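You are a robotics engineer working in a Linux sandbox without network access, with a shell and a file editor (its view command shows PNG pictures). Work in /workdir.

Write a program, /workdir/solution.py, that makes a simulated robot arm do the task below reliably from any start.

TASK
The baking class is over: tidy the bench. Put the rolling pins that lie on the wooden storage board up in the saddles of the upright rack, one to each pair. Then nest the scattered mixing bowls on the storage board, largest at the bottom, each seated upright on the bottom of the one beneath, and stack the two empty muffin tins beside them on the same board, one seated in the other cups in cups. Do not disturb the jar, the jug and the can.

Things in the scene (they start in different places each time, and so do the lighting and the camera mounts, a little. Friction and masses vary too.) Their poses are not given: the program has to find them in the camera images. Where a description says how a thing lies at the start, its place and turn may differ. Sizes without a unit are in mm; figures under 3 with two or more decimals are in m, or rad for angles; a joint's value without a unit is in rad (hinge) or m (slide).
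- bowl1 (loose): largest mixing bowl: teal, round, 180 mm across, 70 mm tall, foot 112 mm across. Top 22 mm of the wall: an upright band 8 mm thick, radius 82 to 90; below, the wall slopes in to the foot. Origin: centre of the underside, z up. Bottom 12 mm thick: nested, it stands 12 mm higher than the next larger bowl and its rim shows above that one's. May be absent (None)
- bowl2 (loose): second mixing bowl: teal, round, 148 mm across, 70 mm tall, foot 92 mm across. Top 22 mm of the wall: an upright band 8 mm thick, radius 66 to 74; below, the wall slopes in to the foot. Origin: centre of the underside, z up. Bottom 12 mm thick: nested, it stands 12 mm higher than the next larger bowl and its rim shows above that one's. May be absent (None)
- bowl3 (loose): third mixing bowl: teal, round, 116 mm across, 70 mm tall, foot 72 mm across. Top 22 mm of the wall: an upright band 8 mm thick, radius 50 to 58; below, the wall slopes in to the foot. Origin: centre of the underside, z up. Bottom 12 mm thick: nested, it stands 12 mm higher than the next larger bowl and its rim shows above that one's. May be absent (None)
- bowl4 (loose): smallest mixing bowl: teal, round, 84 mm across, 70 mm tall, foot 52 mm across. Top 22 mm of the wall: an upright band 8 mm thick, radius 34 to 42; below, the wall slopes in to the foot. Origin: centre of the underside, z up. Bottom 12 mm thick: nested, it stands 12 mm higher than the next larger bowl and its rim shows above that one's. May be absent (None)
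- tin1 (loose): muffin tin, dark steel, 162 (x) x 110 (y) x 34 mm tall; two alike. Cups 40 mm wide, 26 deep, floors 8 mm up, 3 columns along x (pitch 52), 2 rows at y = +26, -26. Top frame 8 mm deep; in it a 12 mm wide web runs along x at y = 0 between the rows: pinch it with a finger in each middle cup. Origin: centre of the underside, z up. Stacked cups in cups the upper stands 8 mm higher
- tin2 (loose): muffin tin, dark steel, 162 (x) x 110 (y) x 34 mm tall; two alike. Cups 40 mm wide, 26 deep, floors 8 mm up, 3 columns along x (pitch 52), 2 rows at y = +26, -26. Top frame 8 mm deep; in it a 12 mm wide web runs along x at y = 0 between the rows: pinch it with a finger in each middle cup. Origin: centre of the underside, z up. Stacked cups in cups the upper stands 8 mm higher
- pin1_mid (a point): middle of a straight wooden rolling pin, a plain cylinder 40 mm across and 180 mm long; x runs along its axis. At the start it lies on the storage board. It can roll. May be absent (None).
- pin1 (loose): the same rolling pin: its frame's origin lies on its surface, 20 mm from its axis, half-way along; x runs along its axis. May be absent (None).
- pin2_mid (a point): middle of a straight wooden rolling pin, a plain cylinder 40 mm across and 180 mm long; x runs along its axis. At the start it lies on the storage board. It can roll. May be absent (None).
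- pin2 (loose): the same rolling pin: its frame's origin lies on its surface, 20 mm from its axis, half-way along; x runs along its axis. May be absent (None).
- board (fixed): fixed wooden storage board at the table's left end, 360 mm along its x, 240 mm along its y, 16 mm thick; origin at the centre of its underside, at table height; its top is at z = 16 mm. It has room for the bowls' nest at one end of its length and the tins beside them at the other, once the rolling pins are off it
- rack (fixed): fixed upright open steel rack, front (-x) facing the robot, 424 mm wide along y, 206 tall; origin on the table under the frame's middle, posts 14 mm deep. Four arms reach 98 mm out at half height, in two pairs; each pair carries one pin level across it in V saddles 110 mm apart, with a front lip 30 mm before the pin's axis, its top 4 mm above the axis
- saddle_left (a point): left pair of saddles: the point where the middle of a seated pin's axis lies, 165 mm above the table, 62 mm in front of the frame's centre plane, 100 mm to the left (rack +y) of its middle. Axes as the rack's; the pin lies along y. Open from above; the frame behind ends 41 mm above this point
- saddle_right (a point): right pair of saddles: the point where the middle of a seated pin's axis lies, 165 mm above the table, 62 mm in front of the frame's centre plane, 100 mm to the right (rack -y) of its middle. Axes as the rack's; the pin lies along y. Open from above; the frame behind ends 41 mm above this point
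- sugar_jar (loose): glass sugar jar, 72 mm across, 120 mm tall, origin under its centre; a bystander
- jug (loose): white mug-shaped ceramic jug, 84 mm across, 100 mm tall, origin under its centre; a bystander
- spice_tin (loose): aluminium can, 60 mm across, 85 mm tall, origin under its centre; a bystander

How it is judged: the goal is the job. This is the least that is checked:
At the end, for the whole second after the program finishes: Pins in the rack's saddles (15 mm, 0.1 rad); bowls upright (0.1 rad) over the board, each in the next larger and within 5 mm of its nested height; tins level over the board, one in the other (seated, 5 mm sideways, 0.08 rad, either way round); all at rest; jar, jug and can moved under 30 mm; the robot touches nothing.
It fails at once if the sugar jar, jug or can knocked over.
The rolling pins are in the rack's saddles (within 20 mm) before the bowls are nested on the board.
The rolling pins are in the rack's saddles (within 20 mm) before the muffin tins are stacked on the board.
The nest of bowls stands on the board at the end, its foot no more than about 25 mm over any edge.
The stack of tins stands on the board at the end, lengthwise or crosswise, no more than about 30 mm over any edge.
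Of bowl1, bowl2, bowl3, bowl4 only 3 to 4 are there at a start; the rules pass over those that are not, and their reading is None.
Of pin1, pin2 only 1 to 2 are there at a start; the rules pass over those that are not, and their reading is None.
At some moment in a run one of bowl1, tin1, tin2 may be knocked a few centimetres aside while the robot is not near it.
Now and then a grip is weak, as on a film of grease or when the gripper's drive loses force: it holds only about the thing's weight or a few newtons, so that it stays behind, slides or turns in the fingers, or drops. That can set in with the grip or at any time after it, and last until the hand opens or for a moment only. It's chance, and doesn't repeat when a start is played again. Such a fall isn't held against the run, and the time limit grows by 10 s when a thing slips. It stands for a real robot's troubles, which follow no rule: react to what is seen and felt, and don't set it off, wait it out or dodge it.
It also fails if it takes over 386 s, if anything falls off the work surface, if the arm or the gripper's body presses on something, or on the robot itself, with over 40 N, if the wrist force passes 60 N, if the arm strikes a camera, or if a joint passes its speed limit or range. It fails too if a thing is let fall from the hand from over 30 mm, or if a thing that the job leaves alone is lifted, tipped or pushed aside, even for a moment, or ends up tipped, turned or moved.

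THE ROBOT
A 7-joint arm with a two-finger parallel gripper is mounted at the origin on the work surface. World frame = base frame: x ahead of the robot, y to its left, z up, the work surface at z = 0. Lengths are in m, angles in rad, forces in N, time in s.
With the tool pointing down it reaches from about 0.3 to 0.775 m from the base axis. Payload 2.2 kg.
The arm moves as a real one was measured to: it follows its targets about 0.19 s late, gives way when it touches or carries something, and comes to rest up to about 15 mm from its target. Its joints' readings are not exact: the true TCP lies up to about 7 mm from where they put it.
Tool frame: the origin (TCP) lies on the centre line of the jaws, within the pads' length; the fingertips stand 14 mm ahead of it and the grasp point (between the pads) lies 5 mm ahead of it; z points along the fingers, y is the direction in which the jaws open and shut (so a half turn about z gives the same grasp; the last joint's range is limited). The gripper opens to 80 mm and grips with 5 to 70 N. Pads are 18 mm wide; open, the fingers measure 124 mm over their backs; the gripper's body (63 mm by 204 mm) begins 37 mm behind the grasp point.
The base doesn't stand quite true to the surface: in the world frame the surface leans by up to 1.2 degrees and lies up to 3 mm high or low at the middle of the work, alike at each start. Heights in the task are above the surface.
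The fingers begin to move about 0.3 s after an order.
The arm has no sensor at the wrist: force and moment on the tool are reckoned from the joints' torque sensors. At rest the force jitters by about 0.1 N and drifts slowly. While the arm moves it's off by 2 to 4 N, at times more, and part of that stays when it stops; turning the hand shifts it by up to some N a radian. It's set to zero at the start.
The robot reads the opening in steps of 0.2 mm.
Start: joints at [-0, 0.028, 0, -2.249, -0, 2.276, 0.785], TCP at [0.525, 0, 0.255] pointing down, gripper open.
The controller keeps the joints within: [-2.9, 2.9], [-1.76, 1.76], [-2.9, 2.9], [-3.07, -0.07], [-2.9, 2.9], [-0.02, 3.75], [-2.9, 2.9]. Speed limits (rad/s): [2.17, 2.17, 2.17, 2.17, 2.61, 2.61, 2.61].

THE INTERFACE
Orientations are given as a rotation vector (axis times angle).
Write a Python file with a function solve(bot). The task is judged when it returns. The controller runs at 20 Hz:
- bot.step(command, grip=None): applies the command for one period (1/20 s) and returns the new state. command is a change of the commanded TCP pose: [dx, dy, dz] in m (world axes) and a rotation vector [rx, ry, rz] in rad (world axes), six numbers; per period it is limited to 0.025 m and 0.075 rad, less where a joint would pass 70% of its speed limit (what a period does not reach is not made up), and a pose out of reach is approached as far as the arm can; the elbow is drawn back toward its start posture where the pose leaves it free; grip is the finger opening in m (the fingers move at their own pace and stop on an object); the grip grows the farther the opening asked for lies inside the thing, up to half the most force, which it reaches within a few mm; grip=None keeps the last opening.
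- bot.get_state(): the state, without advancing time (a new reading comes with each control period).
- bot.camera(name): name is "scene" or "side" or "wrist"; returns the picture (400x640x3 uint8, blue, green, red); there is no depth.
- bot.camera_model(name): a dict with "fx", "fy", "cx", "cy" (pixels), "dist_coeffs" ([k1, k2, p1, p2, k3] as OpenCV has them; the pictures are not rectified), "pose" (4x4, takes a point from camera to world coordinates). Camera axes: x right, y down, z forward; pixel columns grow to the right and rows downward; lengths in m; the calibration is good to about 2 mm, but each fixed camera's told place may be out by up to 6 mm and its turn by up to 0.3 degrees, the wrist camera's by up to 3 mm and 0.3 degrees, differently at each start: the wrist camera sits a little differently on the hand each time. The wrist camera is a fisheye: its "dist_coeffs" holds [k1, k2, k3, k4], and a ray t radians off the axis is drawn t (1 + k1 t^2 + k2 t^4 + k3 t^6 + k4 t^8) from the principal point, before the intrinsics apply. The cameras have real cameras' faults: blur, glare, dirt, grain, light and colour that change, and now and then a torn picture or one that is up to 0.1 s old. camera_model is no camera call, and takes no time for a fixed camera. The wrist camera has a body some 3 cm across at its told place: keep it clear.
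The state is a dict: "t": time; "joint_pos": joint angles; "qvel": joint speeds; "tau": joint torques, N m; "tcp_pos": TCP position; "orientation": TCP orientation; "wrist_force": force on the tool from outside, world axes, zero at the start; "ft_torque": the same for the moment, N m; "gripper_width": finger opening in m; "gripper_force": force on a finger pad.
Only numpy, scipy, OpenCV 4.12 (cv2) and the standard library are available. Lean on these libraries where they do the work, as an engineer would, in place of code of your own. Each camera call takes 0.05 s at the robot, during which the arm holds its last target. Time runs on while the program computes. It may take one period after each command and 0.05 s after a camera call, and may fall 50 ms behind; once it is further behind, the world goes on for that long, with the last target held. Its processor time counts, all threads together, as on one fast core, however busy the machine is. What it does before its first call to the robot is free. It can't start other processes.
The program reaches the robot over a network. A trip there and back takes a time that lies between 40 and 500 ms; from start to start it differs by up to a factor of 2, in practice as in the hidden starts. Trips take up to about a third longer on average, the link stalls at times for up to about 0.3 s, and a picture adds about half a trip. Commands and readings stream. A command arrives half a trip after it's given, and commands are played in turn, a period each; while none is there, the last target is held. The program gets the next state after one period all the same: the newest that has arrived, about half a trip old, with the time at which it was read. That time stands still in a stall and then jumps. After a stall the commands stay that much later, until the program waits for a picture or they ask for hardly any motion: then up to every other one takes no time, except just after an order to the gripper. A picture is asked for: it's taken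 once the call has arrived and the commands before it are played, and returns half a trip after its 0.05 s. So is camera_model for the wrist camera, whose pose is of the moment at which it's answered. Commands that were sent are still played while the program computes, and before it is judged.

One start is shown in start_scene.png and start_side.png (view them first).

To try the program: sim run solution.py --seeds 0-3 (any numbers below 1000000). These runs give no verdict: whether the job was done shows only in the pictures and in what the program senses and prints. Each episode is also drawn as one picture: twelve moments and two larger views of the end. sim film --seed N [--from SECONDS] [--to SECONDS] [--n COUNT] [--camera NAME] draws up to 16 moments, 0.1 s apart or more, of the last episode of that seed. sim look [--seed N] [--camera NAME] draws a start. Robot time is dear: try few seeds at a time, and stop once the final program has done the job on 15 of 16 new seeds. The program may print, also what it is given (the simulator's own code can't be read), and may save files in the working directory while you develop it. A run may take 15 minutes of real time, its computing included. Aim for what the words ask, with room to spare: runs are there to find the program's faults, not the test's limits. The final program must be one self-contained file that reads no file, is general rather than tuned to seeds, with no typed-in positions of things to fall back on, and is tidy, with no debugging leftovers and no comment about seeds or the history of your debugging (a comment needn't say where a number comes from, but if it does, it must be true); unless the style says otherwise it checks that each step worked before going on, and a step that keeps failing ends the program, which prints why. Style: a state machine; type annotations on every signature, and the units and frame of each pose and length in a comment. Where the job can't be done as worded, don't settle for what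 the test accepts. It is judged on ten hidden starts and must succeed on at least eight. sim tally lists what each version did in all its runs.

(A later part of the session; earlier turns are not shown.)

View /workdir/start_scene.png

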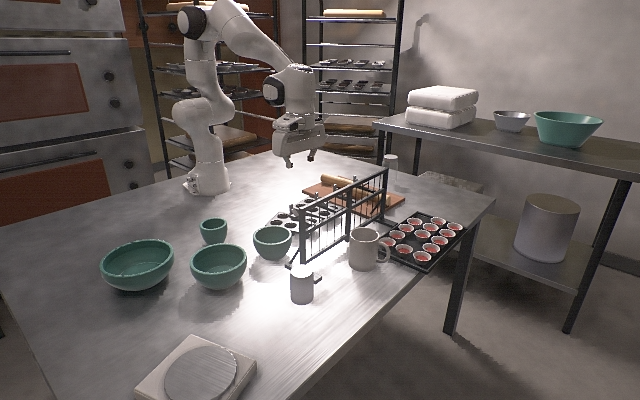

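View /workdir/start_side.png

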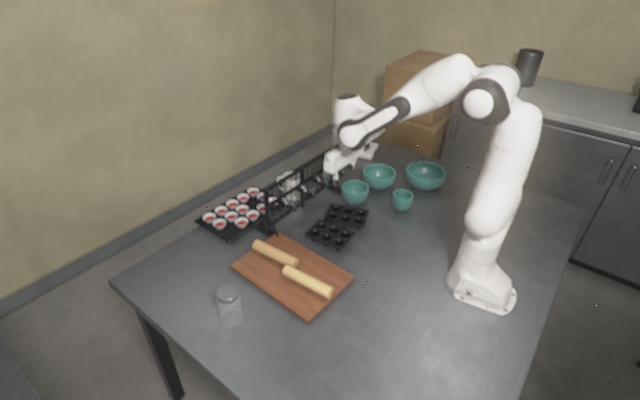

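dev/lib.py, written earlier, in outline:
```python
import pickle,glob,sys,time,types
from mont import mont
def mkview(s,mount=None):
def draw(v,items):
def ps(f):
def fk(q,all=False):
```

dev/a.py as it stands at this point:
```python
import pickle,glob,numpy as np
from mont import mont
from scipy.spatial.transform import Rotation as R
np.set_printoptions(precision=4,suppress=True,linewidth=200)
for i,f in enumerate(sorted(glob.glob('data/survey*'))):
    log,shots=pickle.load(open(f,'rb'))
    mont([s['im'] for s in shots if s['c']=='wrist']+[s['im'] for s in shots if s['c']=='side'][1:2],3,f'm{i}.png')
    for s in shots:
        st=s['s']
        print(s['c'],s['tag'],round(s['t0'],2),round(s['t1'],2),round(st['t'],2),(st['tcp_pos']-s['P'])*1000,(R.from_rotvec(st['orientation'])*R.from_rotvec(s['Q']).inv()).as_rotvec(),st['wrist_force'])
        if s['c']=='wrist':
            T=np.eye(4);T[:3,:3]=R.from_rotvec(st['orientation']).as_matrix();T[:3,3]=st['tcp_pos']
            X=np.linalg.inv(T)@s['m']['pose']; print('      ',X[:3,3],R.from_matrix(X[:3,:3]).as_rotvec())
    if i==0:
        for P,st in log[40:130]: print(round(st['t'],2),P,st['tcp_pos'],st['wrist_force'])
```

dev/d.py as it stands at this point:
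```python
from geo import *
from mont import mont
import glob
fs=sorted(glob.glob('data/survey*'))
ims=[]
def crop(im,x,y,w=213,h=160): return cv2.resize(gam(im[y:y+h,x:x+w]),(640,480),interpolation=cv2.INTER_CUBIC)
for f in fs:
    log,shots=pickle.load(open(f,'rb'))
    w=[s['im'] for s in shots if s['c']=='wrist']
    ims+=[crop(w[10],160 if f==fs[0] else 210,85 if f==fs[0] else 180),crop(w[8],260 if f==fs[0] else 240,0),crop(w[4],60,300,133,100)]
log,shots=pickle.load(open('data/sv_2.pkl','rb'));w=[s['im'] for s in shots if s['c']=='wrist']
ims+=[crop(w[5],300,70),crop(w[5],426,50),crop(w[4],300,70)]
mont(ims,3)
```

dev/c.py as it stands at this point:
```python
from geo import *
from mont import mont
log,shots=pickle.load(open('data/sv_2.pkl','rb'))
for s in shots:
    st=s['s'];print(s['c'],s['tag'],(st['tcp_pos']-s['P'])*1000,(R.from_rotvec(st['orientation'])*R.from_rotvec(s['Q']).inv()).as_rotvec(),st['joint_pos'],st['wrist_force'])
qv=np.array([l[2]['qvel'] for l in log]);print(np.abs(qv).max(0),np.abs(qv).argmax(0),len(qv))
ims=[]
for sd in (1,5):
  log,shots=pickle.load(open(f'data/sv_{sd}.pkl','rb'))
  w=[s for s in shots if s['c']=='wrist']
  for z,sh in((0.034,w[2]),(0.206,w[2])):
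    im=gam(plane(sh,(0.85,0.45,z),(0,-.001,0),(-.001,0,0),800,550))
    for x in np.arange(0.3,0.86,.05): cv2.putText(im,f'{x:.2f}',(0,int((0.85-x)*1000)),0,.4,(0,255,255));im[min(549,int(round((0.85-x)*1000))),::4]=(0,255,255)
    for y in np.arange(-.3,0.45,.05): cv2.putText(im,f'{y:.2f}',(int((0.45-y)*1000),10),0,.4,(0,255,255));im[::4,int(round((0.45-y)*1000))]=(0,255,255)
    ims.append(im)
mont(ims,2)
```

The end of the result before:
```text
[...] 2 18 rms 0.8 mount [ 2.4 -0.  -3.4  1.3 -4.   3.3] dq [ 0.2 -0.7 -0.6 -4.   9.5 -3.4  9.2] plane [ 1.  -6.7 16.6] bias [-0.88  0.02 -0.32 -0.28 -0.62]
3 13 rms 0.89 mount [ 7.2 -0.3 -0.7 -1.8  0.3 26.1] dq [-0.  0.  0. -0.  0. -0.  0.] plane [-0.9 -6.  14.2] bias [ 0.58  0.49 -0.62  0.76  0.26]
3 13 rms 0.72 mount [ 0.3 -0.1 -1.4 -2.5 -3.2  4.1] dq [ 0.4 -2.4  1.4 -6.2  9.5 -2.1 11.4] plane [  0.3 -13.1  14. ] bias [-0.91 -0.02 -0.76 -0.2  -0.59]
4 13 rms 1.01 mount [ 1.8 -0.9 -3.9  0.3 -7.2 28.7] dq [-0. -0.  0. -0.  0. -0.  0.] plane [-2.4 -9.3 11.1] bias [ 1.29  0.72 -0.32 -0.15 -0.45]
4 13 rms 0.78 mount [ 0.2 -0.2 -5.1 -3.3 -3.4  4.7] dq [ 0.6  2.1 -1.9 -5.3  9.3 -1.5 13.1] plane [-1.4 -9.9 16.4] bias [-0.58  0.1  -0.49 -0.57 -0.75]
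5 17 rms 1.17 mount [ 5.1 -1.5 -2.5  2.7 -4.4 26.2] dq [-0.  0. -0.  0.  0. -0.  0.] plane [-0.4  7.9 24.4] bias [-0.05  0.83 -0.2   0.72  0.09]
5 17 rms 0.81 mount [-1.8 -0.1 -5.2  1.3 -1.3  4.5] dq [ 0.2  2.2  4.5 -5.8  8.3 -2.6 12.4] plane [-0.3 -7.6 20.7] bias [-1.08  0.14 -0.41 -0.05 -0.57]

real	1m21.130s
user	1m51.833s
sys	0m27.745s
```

```bash
cd /workdir; sed -i 's/.107+.1034/.107+.0986/' dev/lib.py; cat > dev/g.py <<'E'
from lib import *
import os
log,shots=pickle.load(open('data/sv_3.pkl','rb'))
print(difference(fk(log[50][2]['joint_pos']),make_pose(log[50][2]['tcp_pos'],log[50][2]['orientation'])))
old=sorted(glob.glob('data/survey*'))
log,shots=pickle.load(open(old[0],'rb'))
log=[l for l in log if l[1]['t']<27]
P=np.array([l[0] for l in log]);S=[l[1] for l in log]
Kq=np.diag([40,30,50,25,35,25,10.]);Kx=np.diag([750,750,750,15,15,15.])
for hyp in('joint','hyb','hyb4'):
  for lag in (4,5,6,7,8):
    A=[];B=[];sg=np.zeros(7)
    for k in range(10,len(S)):
        s=S[k];J=jac(s['joint_pos']);qd=s['qvel']
        sg=np.where(abs(qd)>.015,np.sign(qd),sg)
        e=difference(hand_pose(P[k-lag],0),make_pose(s['tcp_pos'],s['orientation']))
        C=J if hyp=='joint' else J@np.linalg.inv(Kq*(4 if hyp=='hyb4' else 1)+J.T@Kx@J)
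        W=np.array([1,1,1,.2,.2,.2])[:,None]
        A.append(W*np.c_[C*sg,C*qd,C]);B.append(W[:,0]*e)
    A=np.vstack(A);B=np.concatenate(B);x=np.linalg.lstsq(A,B,rcond=1e-3)[0]
    print(hyp,lag,np.std(B-A@x).round(4),np.std(B).round(4),x[:7],x[7:14].round(2),x[14:].round(3))
E
python3 dev/g.py
```

```text
[-0. -0.  0. -0.  0.  0.]
joint 4 0.003 0.0102 [ 0.0002  0.0046 -0.001   0.0036  0.0064  0.0102  0.008 ] [0.16 0.18 0.16 0.19 0.22 0.22 0.17] [-0.015 -0.01   0.016 -0.001  0.007 -0.005 -0.004]
joint 5 0.0027 0.0078 [ 0.0005  0.0045 -0.0002  0.0038  0.0065  0.0105  0.0084] [0.12 0.14 0.11 0.14 0.15 0.17 0.12] [-0.013 -0.009  0.014 -0.     0.007 -0.006 -0.003]
joint 6 0.0025 0.0056 [0.0007 0.0044 0.0003 0.0039 0.0067 0.0108 0.0087] [0.07 0.09 0.05 0.09 0.08 0.12 0.07] [-0.011 -0.009  0.012  0.     0.006 -0.006 -0.003]
joint 7 0.0025 0.0039 [0.0009 0.0043 0.0006 0.0039 0.0068 0.011  0.0089] [0.02 0.05 0.   0.05 0.02 0.07 0.02] [-0.01  -0.009  0.011  0.001  0.006 -0.006 -0.003]
joint 8 0.0024 0.0037 [0.0009 0.0042 0.0004 0.0039 0.007  0.0112 0.009 ] [-0.03 -0.   -0.05 -0.   -0.04  0.02 -0.03] [-0.01  -0.008  0.011  0.001  0.006 -0.006 -0.003]
hyb 4 0.0047 0.0102 [-1.7528 -0.0173  0.0604  0.8053  0.5389  0.6602  0.2573] [74.8  20.78 39.14 12.46 26.15  3.16  2.68] [ 0.455 -1.021 -1.229  0.766  0.057 -0.326  0.04 ]
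hyb 5 0.0035 0.0078 [-1.0774  0.1081  0.3459  0.7937  0.469   0.7056  0.2553] [53.6  16.43 23.66  9.14 18.26  2.1   1.98] [ 0.35  -1.152 -0.554  0.893  0.137 -0.25   0.021]
hyb 6 0.0026 0.0056 [-0.4068  0.2411  0.5248  0.7773  0.4018  0.7456  0.2537] [31.59 11.85  9.47  5.75 10.85  1.    1.25] [ 0.236 -1.285  0.119  0.99   0.222 -0.181  0.001]
hyb 7 0.0022 0.0039 [0.2323 0.3765 0.5732 0.7578 0.3369 0.7788 0.2523] [ 9.01  7.11 -3.28  2.31  3.94 -0.11  0.49] [ 0.109 -1.42   0.785  1.056  0.312 -0.121 -0.02 ]
hyb 8 0.0025 0.0037 [0.8103 0.5091 0.4673 0.735  0.274  0.8041 0.2506] [-13.85   2.29 -14.45  -1.14  -2.44  -1.21  -0.29] [-0.037 -1.556  1.44   1.094  0.404 -0.07  -0.043]
hyb4 4 0.003 0.0102 [-0.9339  0.5753  0.1205  1.371   1.1328  2.0545  0.5334] [86.38 41.36 81.13 42.3  57.99 13.3   8.06] [-0.659 -1.777  0.525  1.116  0.758 -0.832 -0.051]
hyb4 5 0.0023 0.0078 [-0.5198  0.7346  0.4827  1.4661  1.0915  2.1163  0.5376] [62.54 32.1  51.29 31.34 41.18  9.58  5.78] [-0.778 -1.878  1.156  1.226  0.81  -0.782 -0.063]
hyb4 6 0.002 0.0056 [-0.1039  0.9129  0.6849  1.5505  1.0555  2.1586  0.5403] [37.48 22.35 23.46 20.07 25.25  5.76  3.45] [-0.939 -2.002  1.824  1.285  0.875 -0.732 -0.08 ]
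hyb4 7 0.0021 0.0039 [0.2746 1.1003 0.6876 1.6246 1.0238 2.1791 0.5399] [11.56 12.25 -2.11  8.57 10.23  1.93  1.08] [-1.152 -2.147  2.523  1.293  0.953 -0.683 -0.1  ]
hyb4 8 0.0024 0.0037 [0.5717 1.2849 0.4519 1.6845 0.9949 2.176  0.5347] [-14.81   1.96 -25.16  -3.02  -3.87  -1.88  -1.31] [-1.425 -2.314  3.246  1.252  1.041 -0.634 -0.124]
```

```bash
cd /workdir; cat > dev/h.py <<'E'
from lib import *
ims=[]
for sd in (0,1,3):
    shots=[s for s in pickle.load(open(f'data/sv_{sd}.pkl','rb'))[1] if s['c']=='wrist']
    w=[mkview(s) for s in shots]
    X=np.linalg.inv(w[0].tool)@w[0].pose
    E=np.mean([np.linalg.norm(edge_directions(v.image),axis=2) for v in w],0)
    im=np.mean([v.image/v.image.mean() for v in w],0); im=(255*(im/im.max())**.7).astype(np.uint8)
    v=w[0];v.pose=X
    for g in(1,-1):
        s=.00008
        # plane x=+0.009: columns y, rows z
        yy,zz=np.meshgrid(g*(0.03+s*np.arange(600)),0.022-s*np.arange(640))
        o=cv2.remap(im,v.project(np.dstack([0*yy+.009,yy,zz])).astype(np.float32),None,cv2.INTER_CUBIC)
        for y in range(30,78,4): c=int((y/1e3-.03)/s);o[::6,c]=(0,0,255);cv2.putText(o,str(y),(c,10),0,.4,(0,0,255))
        for z in range(-28,22,4): r=int((.022-z/1e3)/s);o[r,::6]=(0,0,255);cv2.putText(o,str(z),(0,r),0,.4,(0,0,255))
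        ims.append(o)
print(X, shots[0]['s']['gripper_width'])
mont(ims[::2]+ims[1::2],3)
E
python3 dev/h.py
```

View /workdir/m.png

```text
[[ 0.0006 -0.923  -0.3847  0.086 ]
 [ 1.      0.0002  0.0012  0.0057]
 [-0.001  -0.3847  0.923  -0.0789]
 [ 0.      0.      0.      1.    ]] 0.080472
```

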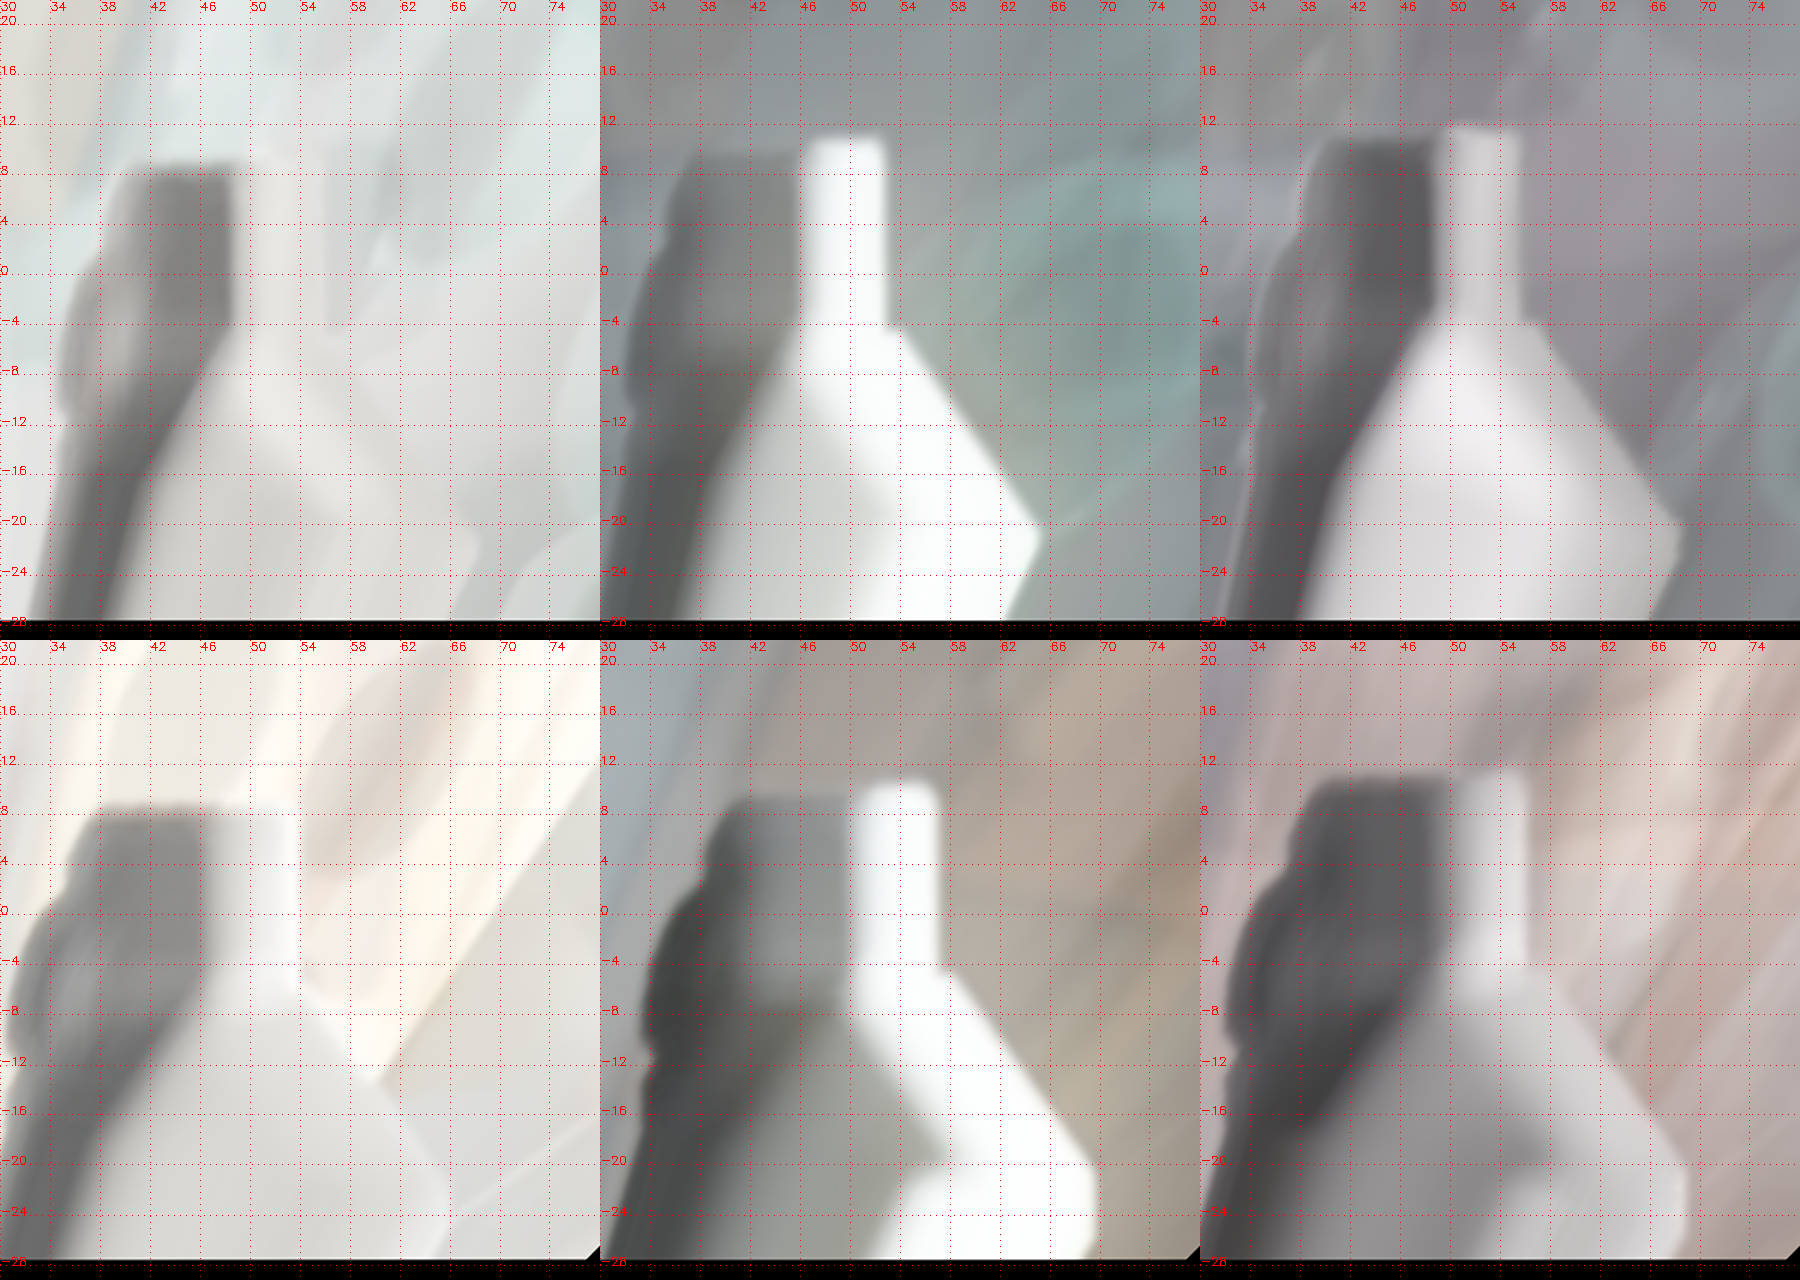

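```bash
cd /workdir; cat > src/p3_arm.py <<'E'
# ---------------------------------------------------------------- the arm

class Setback(Exception):
    """A step did not work; the message says why."""


# The arm's modified Denavit-Hartenberg rows (a in m, d in m, alpha in rad) and flange-to-tool pose.
LINKS = ((0.0, 0.333, 0.0), (0.0, 0.0, -np.pi / 2), (0.0, 0.316, np.pi / 2), (0.0825, 0.0, np.pi / 2),
         (-0.0825, 0.384, -np.pi / 2), (0.0, 0.0, np.pi / 2), (0.088, 0.0, np.pi / 2))
FLANGE = flat_pose((0.0, 0.0, 0.2056), -np.pi / 4)
JOINT_OFFSETS = np.zeros(7)
PERIOD = 0.05  # s
LAG = 8  # periods from a command to the reading that shows it carried out
WRIST_TRAVEL = 2.65  # rad that the last joint is used to either side of its middle


def tool_pose(joints: Array) -> Pose:
    """Tool pose for joint angles (rad)."""
    pose = np.eye(4)
    for (a, d, alpha), angle in zip(LINKS, joints):
        pose = pose @ make_pose((a, 0, 0), (alpha, 0, 0)) @ flat_pose((0, 0, d), angle)
    return pose @ FLANGE


def wrist_angle(pose: Pose) -> float:
    """About how far (rad) the last joint stands from its middle at a downward tool pose."""
    return wrap(np.arctan2(pose[1, 3], pose[0, 3]) + np.pi / 4 - yaw_of(pose))


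def to_coordinates(pose: Pose) -> Array:
    """Position (m, world), lean (rad, world x and y) and the yaw (rad) that the last joint allows."""
    axis = np.cross((0, 0, -1), pose[:3, 2])
    lean = unit(axis) * np.arccos(np.clip(-pose[2, 2], -1, 1))
    yaw = np.arctan2(pose[1, 3], pose[0, 3]) + np.pi / 4 - wrist_angle(turned(pose, -lean))
    return np.r_[pose[:3, 3], lean[:2], yaw]


def from_coordinates(values: Array) -> Pose:
    """Tool pose for coordinates as to_coordinates() gives them."""
    return turned(hand_pose(values[:3], values[5]), (values[3], values[4], 0.0))


class Arm:
    """Moves the tool, trimming away the lag that friction and load cause, and works the gripper."""

    def __init__(self, bot: Any) -> None:
        self.bot = bot
        self.read(bot.get_state())
        self.goal = self.sent = self.pose  # where the tool should be, and the target last sent
        self.trim = np.zeros(6)  # target minus goal, as difference() gives it
        self.past: deque[tuple[Pose, Array]] = deque([(self.goal, self.trim)] * (LAG + 5), LAG + 5)
        self.opening = FULL_OPEN  # m, as ordered
        self.watch: Callable[[], None] | None = None  # called every period; may raise Setback

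    def read(self, state: dict[str, Any]) -> None:
        """Takes in a state of the robot."""
        self.time = float(state["t"])
        self.pose = tool_pose(state["joint_pos"] + JOINT_OFFSETS)
        self.force = np.array(state["wrist_force"])  # N, world
        self.width = float(state["gripper_width"])  # m
        self.squeeze = float(state["gripper_force"])  # N
        self.still = bool(np.abs(state["qvel"]).max() < 0.012)

    def step(self, goal: Pose | None = None, trimming: Array | float = 1.0) -> None:
        """One period toward goal; trimming scales, per world axis, how fast the lag is trimmed."""
        self.goal = self.goal if goal is None else goal
        target = displaced(self.goal, self.trim)
        before = self.time
        self.read(self.bot.step(difference(target, self.sent), self.opening))
        self.sent = target
        if self.time > before and np.any(trimming):
            self.trim = np.clip(self.trim + 0.2 * trimming * self.untrimmed_error(),
                                *np.outer((-1, 1), [0.04] * 3 + [0.12] * 3))
        self.past.append((self.goal, self.trim))
        if self.watch:
            self.watch()

    def untrimmed_error(self) -> Array:
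        """How far the tool is off its recent path, less the trim that is still on its way."""
        scale = np.array([1.0] * 3 + [0.2] * 3)  # m per m and m per rad
        early, late = (difference(self.past[k][0], self.pose) for k in (0, 1 - LAG // 2))
        middle = difference(self.past[-LAG][0], self.pose)
        errors = np.vstack([np.linspace(early, middle, 20), np.linspace(middle, late, 20)])
        error = errors[np.linalg.norm(errors * scale, axis=1).argmin()]
        travel = np.linalg.norm((late - early) * scale)
        return (error - (self.trim - self.past[-LAG][1])) / (1 + (travel / 0.04) ** 2)

    def move(self, *stops: Pose, speed: float = 0.3, rounding: float = 0.5) -> None:
        """Follows straight lines through the stops at speed (m/s), corners rounded over rounding (s)."""
        corners = np.array([to_coordinates(pose) for pose in (self.goal, *stops)])
        legs = np.diff(corners, axis=0)
        times = np.r_[0, np.cumsum(np.max([np.linalg.norm(legs[:, :3], axis=1) / speed,
                                           np.linalg.norm(legs[:, 3:5], axis=1) / 0.6,
                                           np.abs(legs[:, 5]) / 1.0], axis=0) + 1e-6)]
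        window = np.hanning(int(rounding / PERIOD) + 2)
        ticks = np.arange(-rounding / 2 + PERIOD, times[-1] + rounding / 2 + PERIOD, PERIOD)
        path = np.array([np.interp(ticks, times, column) for column in corners.T]).T
        path = ndimage.convolve1d(path, window / window.sum(), axis=0, mode="nearest")
        for values in path:
            self.step(from_coordinates(values))
        self.goal = stops[-1]

    def settle(self, tolerance: float = 0.001) -> None:
        """Waits until the tool rests within tolerance (m) of its goal, or for 3 s."""
        good = 0
        for _ in range(60):
            error = difference(self.goal, self.pose)
            near = np.linalg.norm(error[:3]) < tolerance and np.linalg.norm(error[3:]) < 6 * tolerance
            self.step(trimming=0.0 if near else 1.0)
            good = good + 1 if near and self.still else 0
            if good >= 2:
                return

    def wait(self, seconds: float) -> None:
        """Holds the target."""
        for _ in range(round(seconds / PERIOD)):
            self.step(trimming=0.0)


E
cat > dev/rec.py <<'E'

import pickle as _pk, time as _tm
class Rec:
    def __init__(s,bot): s.bot=bot;s.log=[];s.shots=[];s.models={};s.notes=[];s.arm=None
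    def get_state(s): return s.bot.get_state()
    def camera_model(s,n):
        m=s.bot.camera_model(n);s.models[n]=(m,s.bot.get_state());return m
    def camera(s,n):
        im=s.bot.camera(n);s.shots.append(dict(c=n,im=im,s=s.bot.get_state()));return im
    def step(s,c,g=None):
        st=s.bot.step(c,g);s.log.append((None if s.arm is None else (s.arm.goal,s.arm.trim),g,st));return st
    def save(s,extra=None):
        _pk.dump(dict(log=s.log,shots=s.shots,models=s.models,extra=extra),open(f'data/new_{int(_tm.time()*1000)}.pkl','wb'))
E
cat > dev/cal.py <<'E'
def solve(bot):
    bot=Rec(bot);arm=Arm(bot);bot.arm=arm
    for c in('wrist','scene','side'): bot.camera_model(c)
    V=[((.45,-.3,.40),0,.3),((.52,-.3,.25),0,0),((.45,-.22,.22),1.2,0),((.40,-.32,.27),2.5,0),((.5,-.3,.3),-1.3,0),((.5,-.03,.22),0,0),((.48,0,.2),1.57,0),((.45,0,.2),3.0,0),((.52,.04,.42),0,.45),((.5,.04,.3),0,.5),((.45,.3,.4),0,.3),((.5,.35,.3),1.8,0),((.55,.33,.25),0,0),((.42,.36,.25),-1.0,0),((.42,.3,.3),3.0,0)]
    for p,y,pt in V:
        t=arm.time;arm.move(hand_pose(p,y,pt));t1=arm.time;arm.settle();print(round(t1-t,2),round(arm.time-t1,2),(difference(arm.goal,arm.pose)*1e3).round(1),(arm.trim*1e3).round(1));bot.camera('wrist')
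    arm.opening=0.01
    for p in ((.33,.11),(.5,.0)):
        arm.move(hand_pose((*p,.2),0),hand_pose((*p,.035),0));arm.settle();f0=arm.force[2]
        for k in range(150):
            arm.step(shifted(arm.goal,(0,0,-.0004)),np.array([1,1,0,1,1,1.]))
            if arm.force[2]-f0>9: break
        arm.wait(1);print('touch',arm.pose[:3,3],arm.goal[:3,3],arm.force,f0)
        arm.move(hand_pose((*p,.2),0))
        break
    arm.wait(.5)
    bot.save()
E
cat > dev/run.sh <<'E'
#!/bin/bash
# run.sh driver tag seed...
d=$1; tag=$2; shift; shift
cat src/p*.py dev/rec.py dev/$d.py > dev/_$d.py
for s in "$@"; do sim run dev/_$d.py --seeds $s; mv data/new_* data/${tag}_$s.pkl; done
E
chmod +x dev/run.sh; dev/run.sh cal cal 2
```

```text
seed 2: ran (88.06 s, 0.12 s of it while the program computed)
  peaks (forces smoothed over 0.04 s; joint_speed as a share of its limit): {'wrist_N': 10.92, 'joint_speed': 0.57}
  printed:
    1.73 3.0 [-0.2  0.3  0.1  1.2 -1.7  0.3] [ 2.3 -1.9  4.  14.3  3.5 11.3]
    1.42 2.8 [ 0.3 -0.2 -0.3 -1.6 -2.9  0.9] [-7.5  1.5  5.9 -7.8 16.6 -6.3]
    2.07 3.0 [ 0.9 -0.5 -0.3  0.4  0.7 -0. ] [  0.7  -3.7  -1.8 -23.   -7.1  18.4]
    2.17 3.0 [ 0.3  0.2 -0.2  0.2 -0.3 -0.3] [ -4.2  -2.6   8.1 -11.6   8.9  17.2]
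    4.79 1.54 [ 0.2  0.5  0.   2.6 -1.7  0.7] [  1.9  -3.2   3.    3.2  13.5 -13.5]
    2.16 3.01 [ 0.4 -0.1 -0.1 -0.1  0.2  0.5] [ -3.   -1.    4.1  -6.1 -19.1  14. ]
    2.42 1.01 [-0.   0.3 -0.3  1.2 -0.8 -2.2] [ -2.8  -0.7   4.2  -4.8 -22.2  14.6]
    2.32 0.76 [ 0.5 -0.2 -0.4  0.9 -1.6 -0.5] [ -2.2  -0.3   3.9  -1.5 -30.1  15.4]
    3.87 3.0 [-1.2 -0.1  0.7 -0.3  3.2 -2.2] [ 3.5  0.3  4.2 -3.5  7.7 -7.6]
    1.42 2.21 [-0.5 -0.1  0.4 -1.2  3.1  0.6] [ -3.6   0.5   5.7   1.5 -23.8  -3.9]
    1.83 3.0 [-0.1 -0.5  0.1 -2.1 -2.5 -0.7] [  2.3   2.3   4.5 -10.5   3.  -10.9]
    2.67 3.02 [-0.6 -0.5 -0.3  0.7 -1.1 -0.1] [-3.9  0.4  1.1 -0.1 15.5  9.8]
    2.66 3.0 [ 0.3 -1.2  0.4 -9.  -5.5  3.2] [  5.9   4.2   1.2   2.6 -16.2  -7.1]
    1.87 1.49 [-0.2  0.8 -0.2  0.3  0.4 -0. ] [ -2.1  -1.3   4.6  10.7 -27.   -5.2]
    4.87 1.45 [-0.3  0.5  0.  -2.7 -1.9  2.2] [ -4.6  -6.2   5.3 -12.   -7.9  16.4]
    touch [0.32993352 0.11011434 0.01958095] [0.33   0.11   0.0114] [-5.08320908 -1.14313718  8.35989591] -0.569998115259159
seed 2 drawn, picture: /workdir/pics/film_9_2.png
1 run
```

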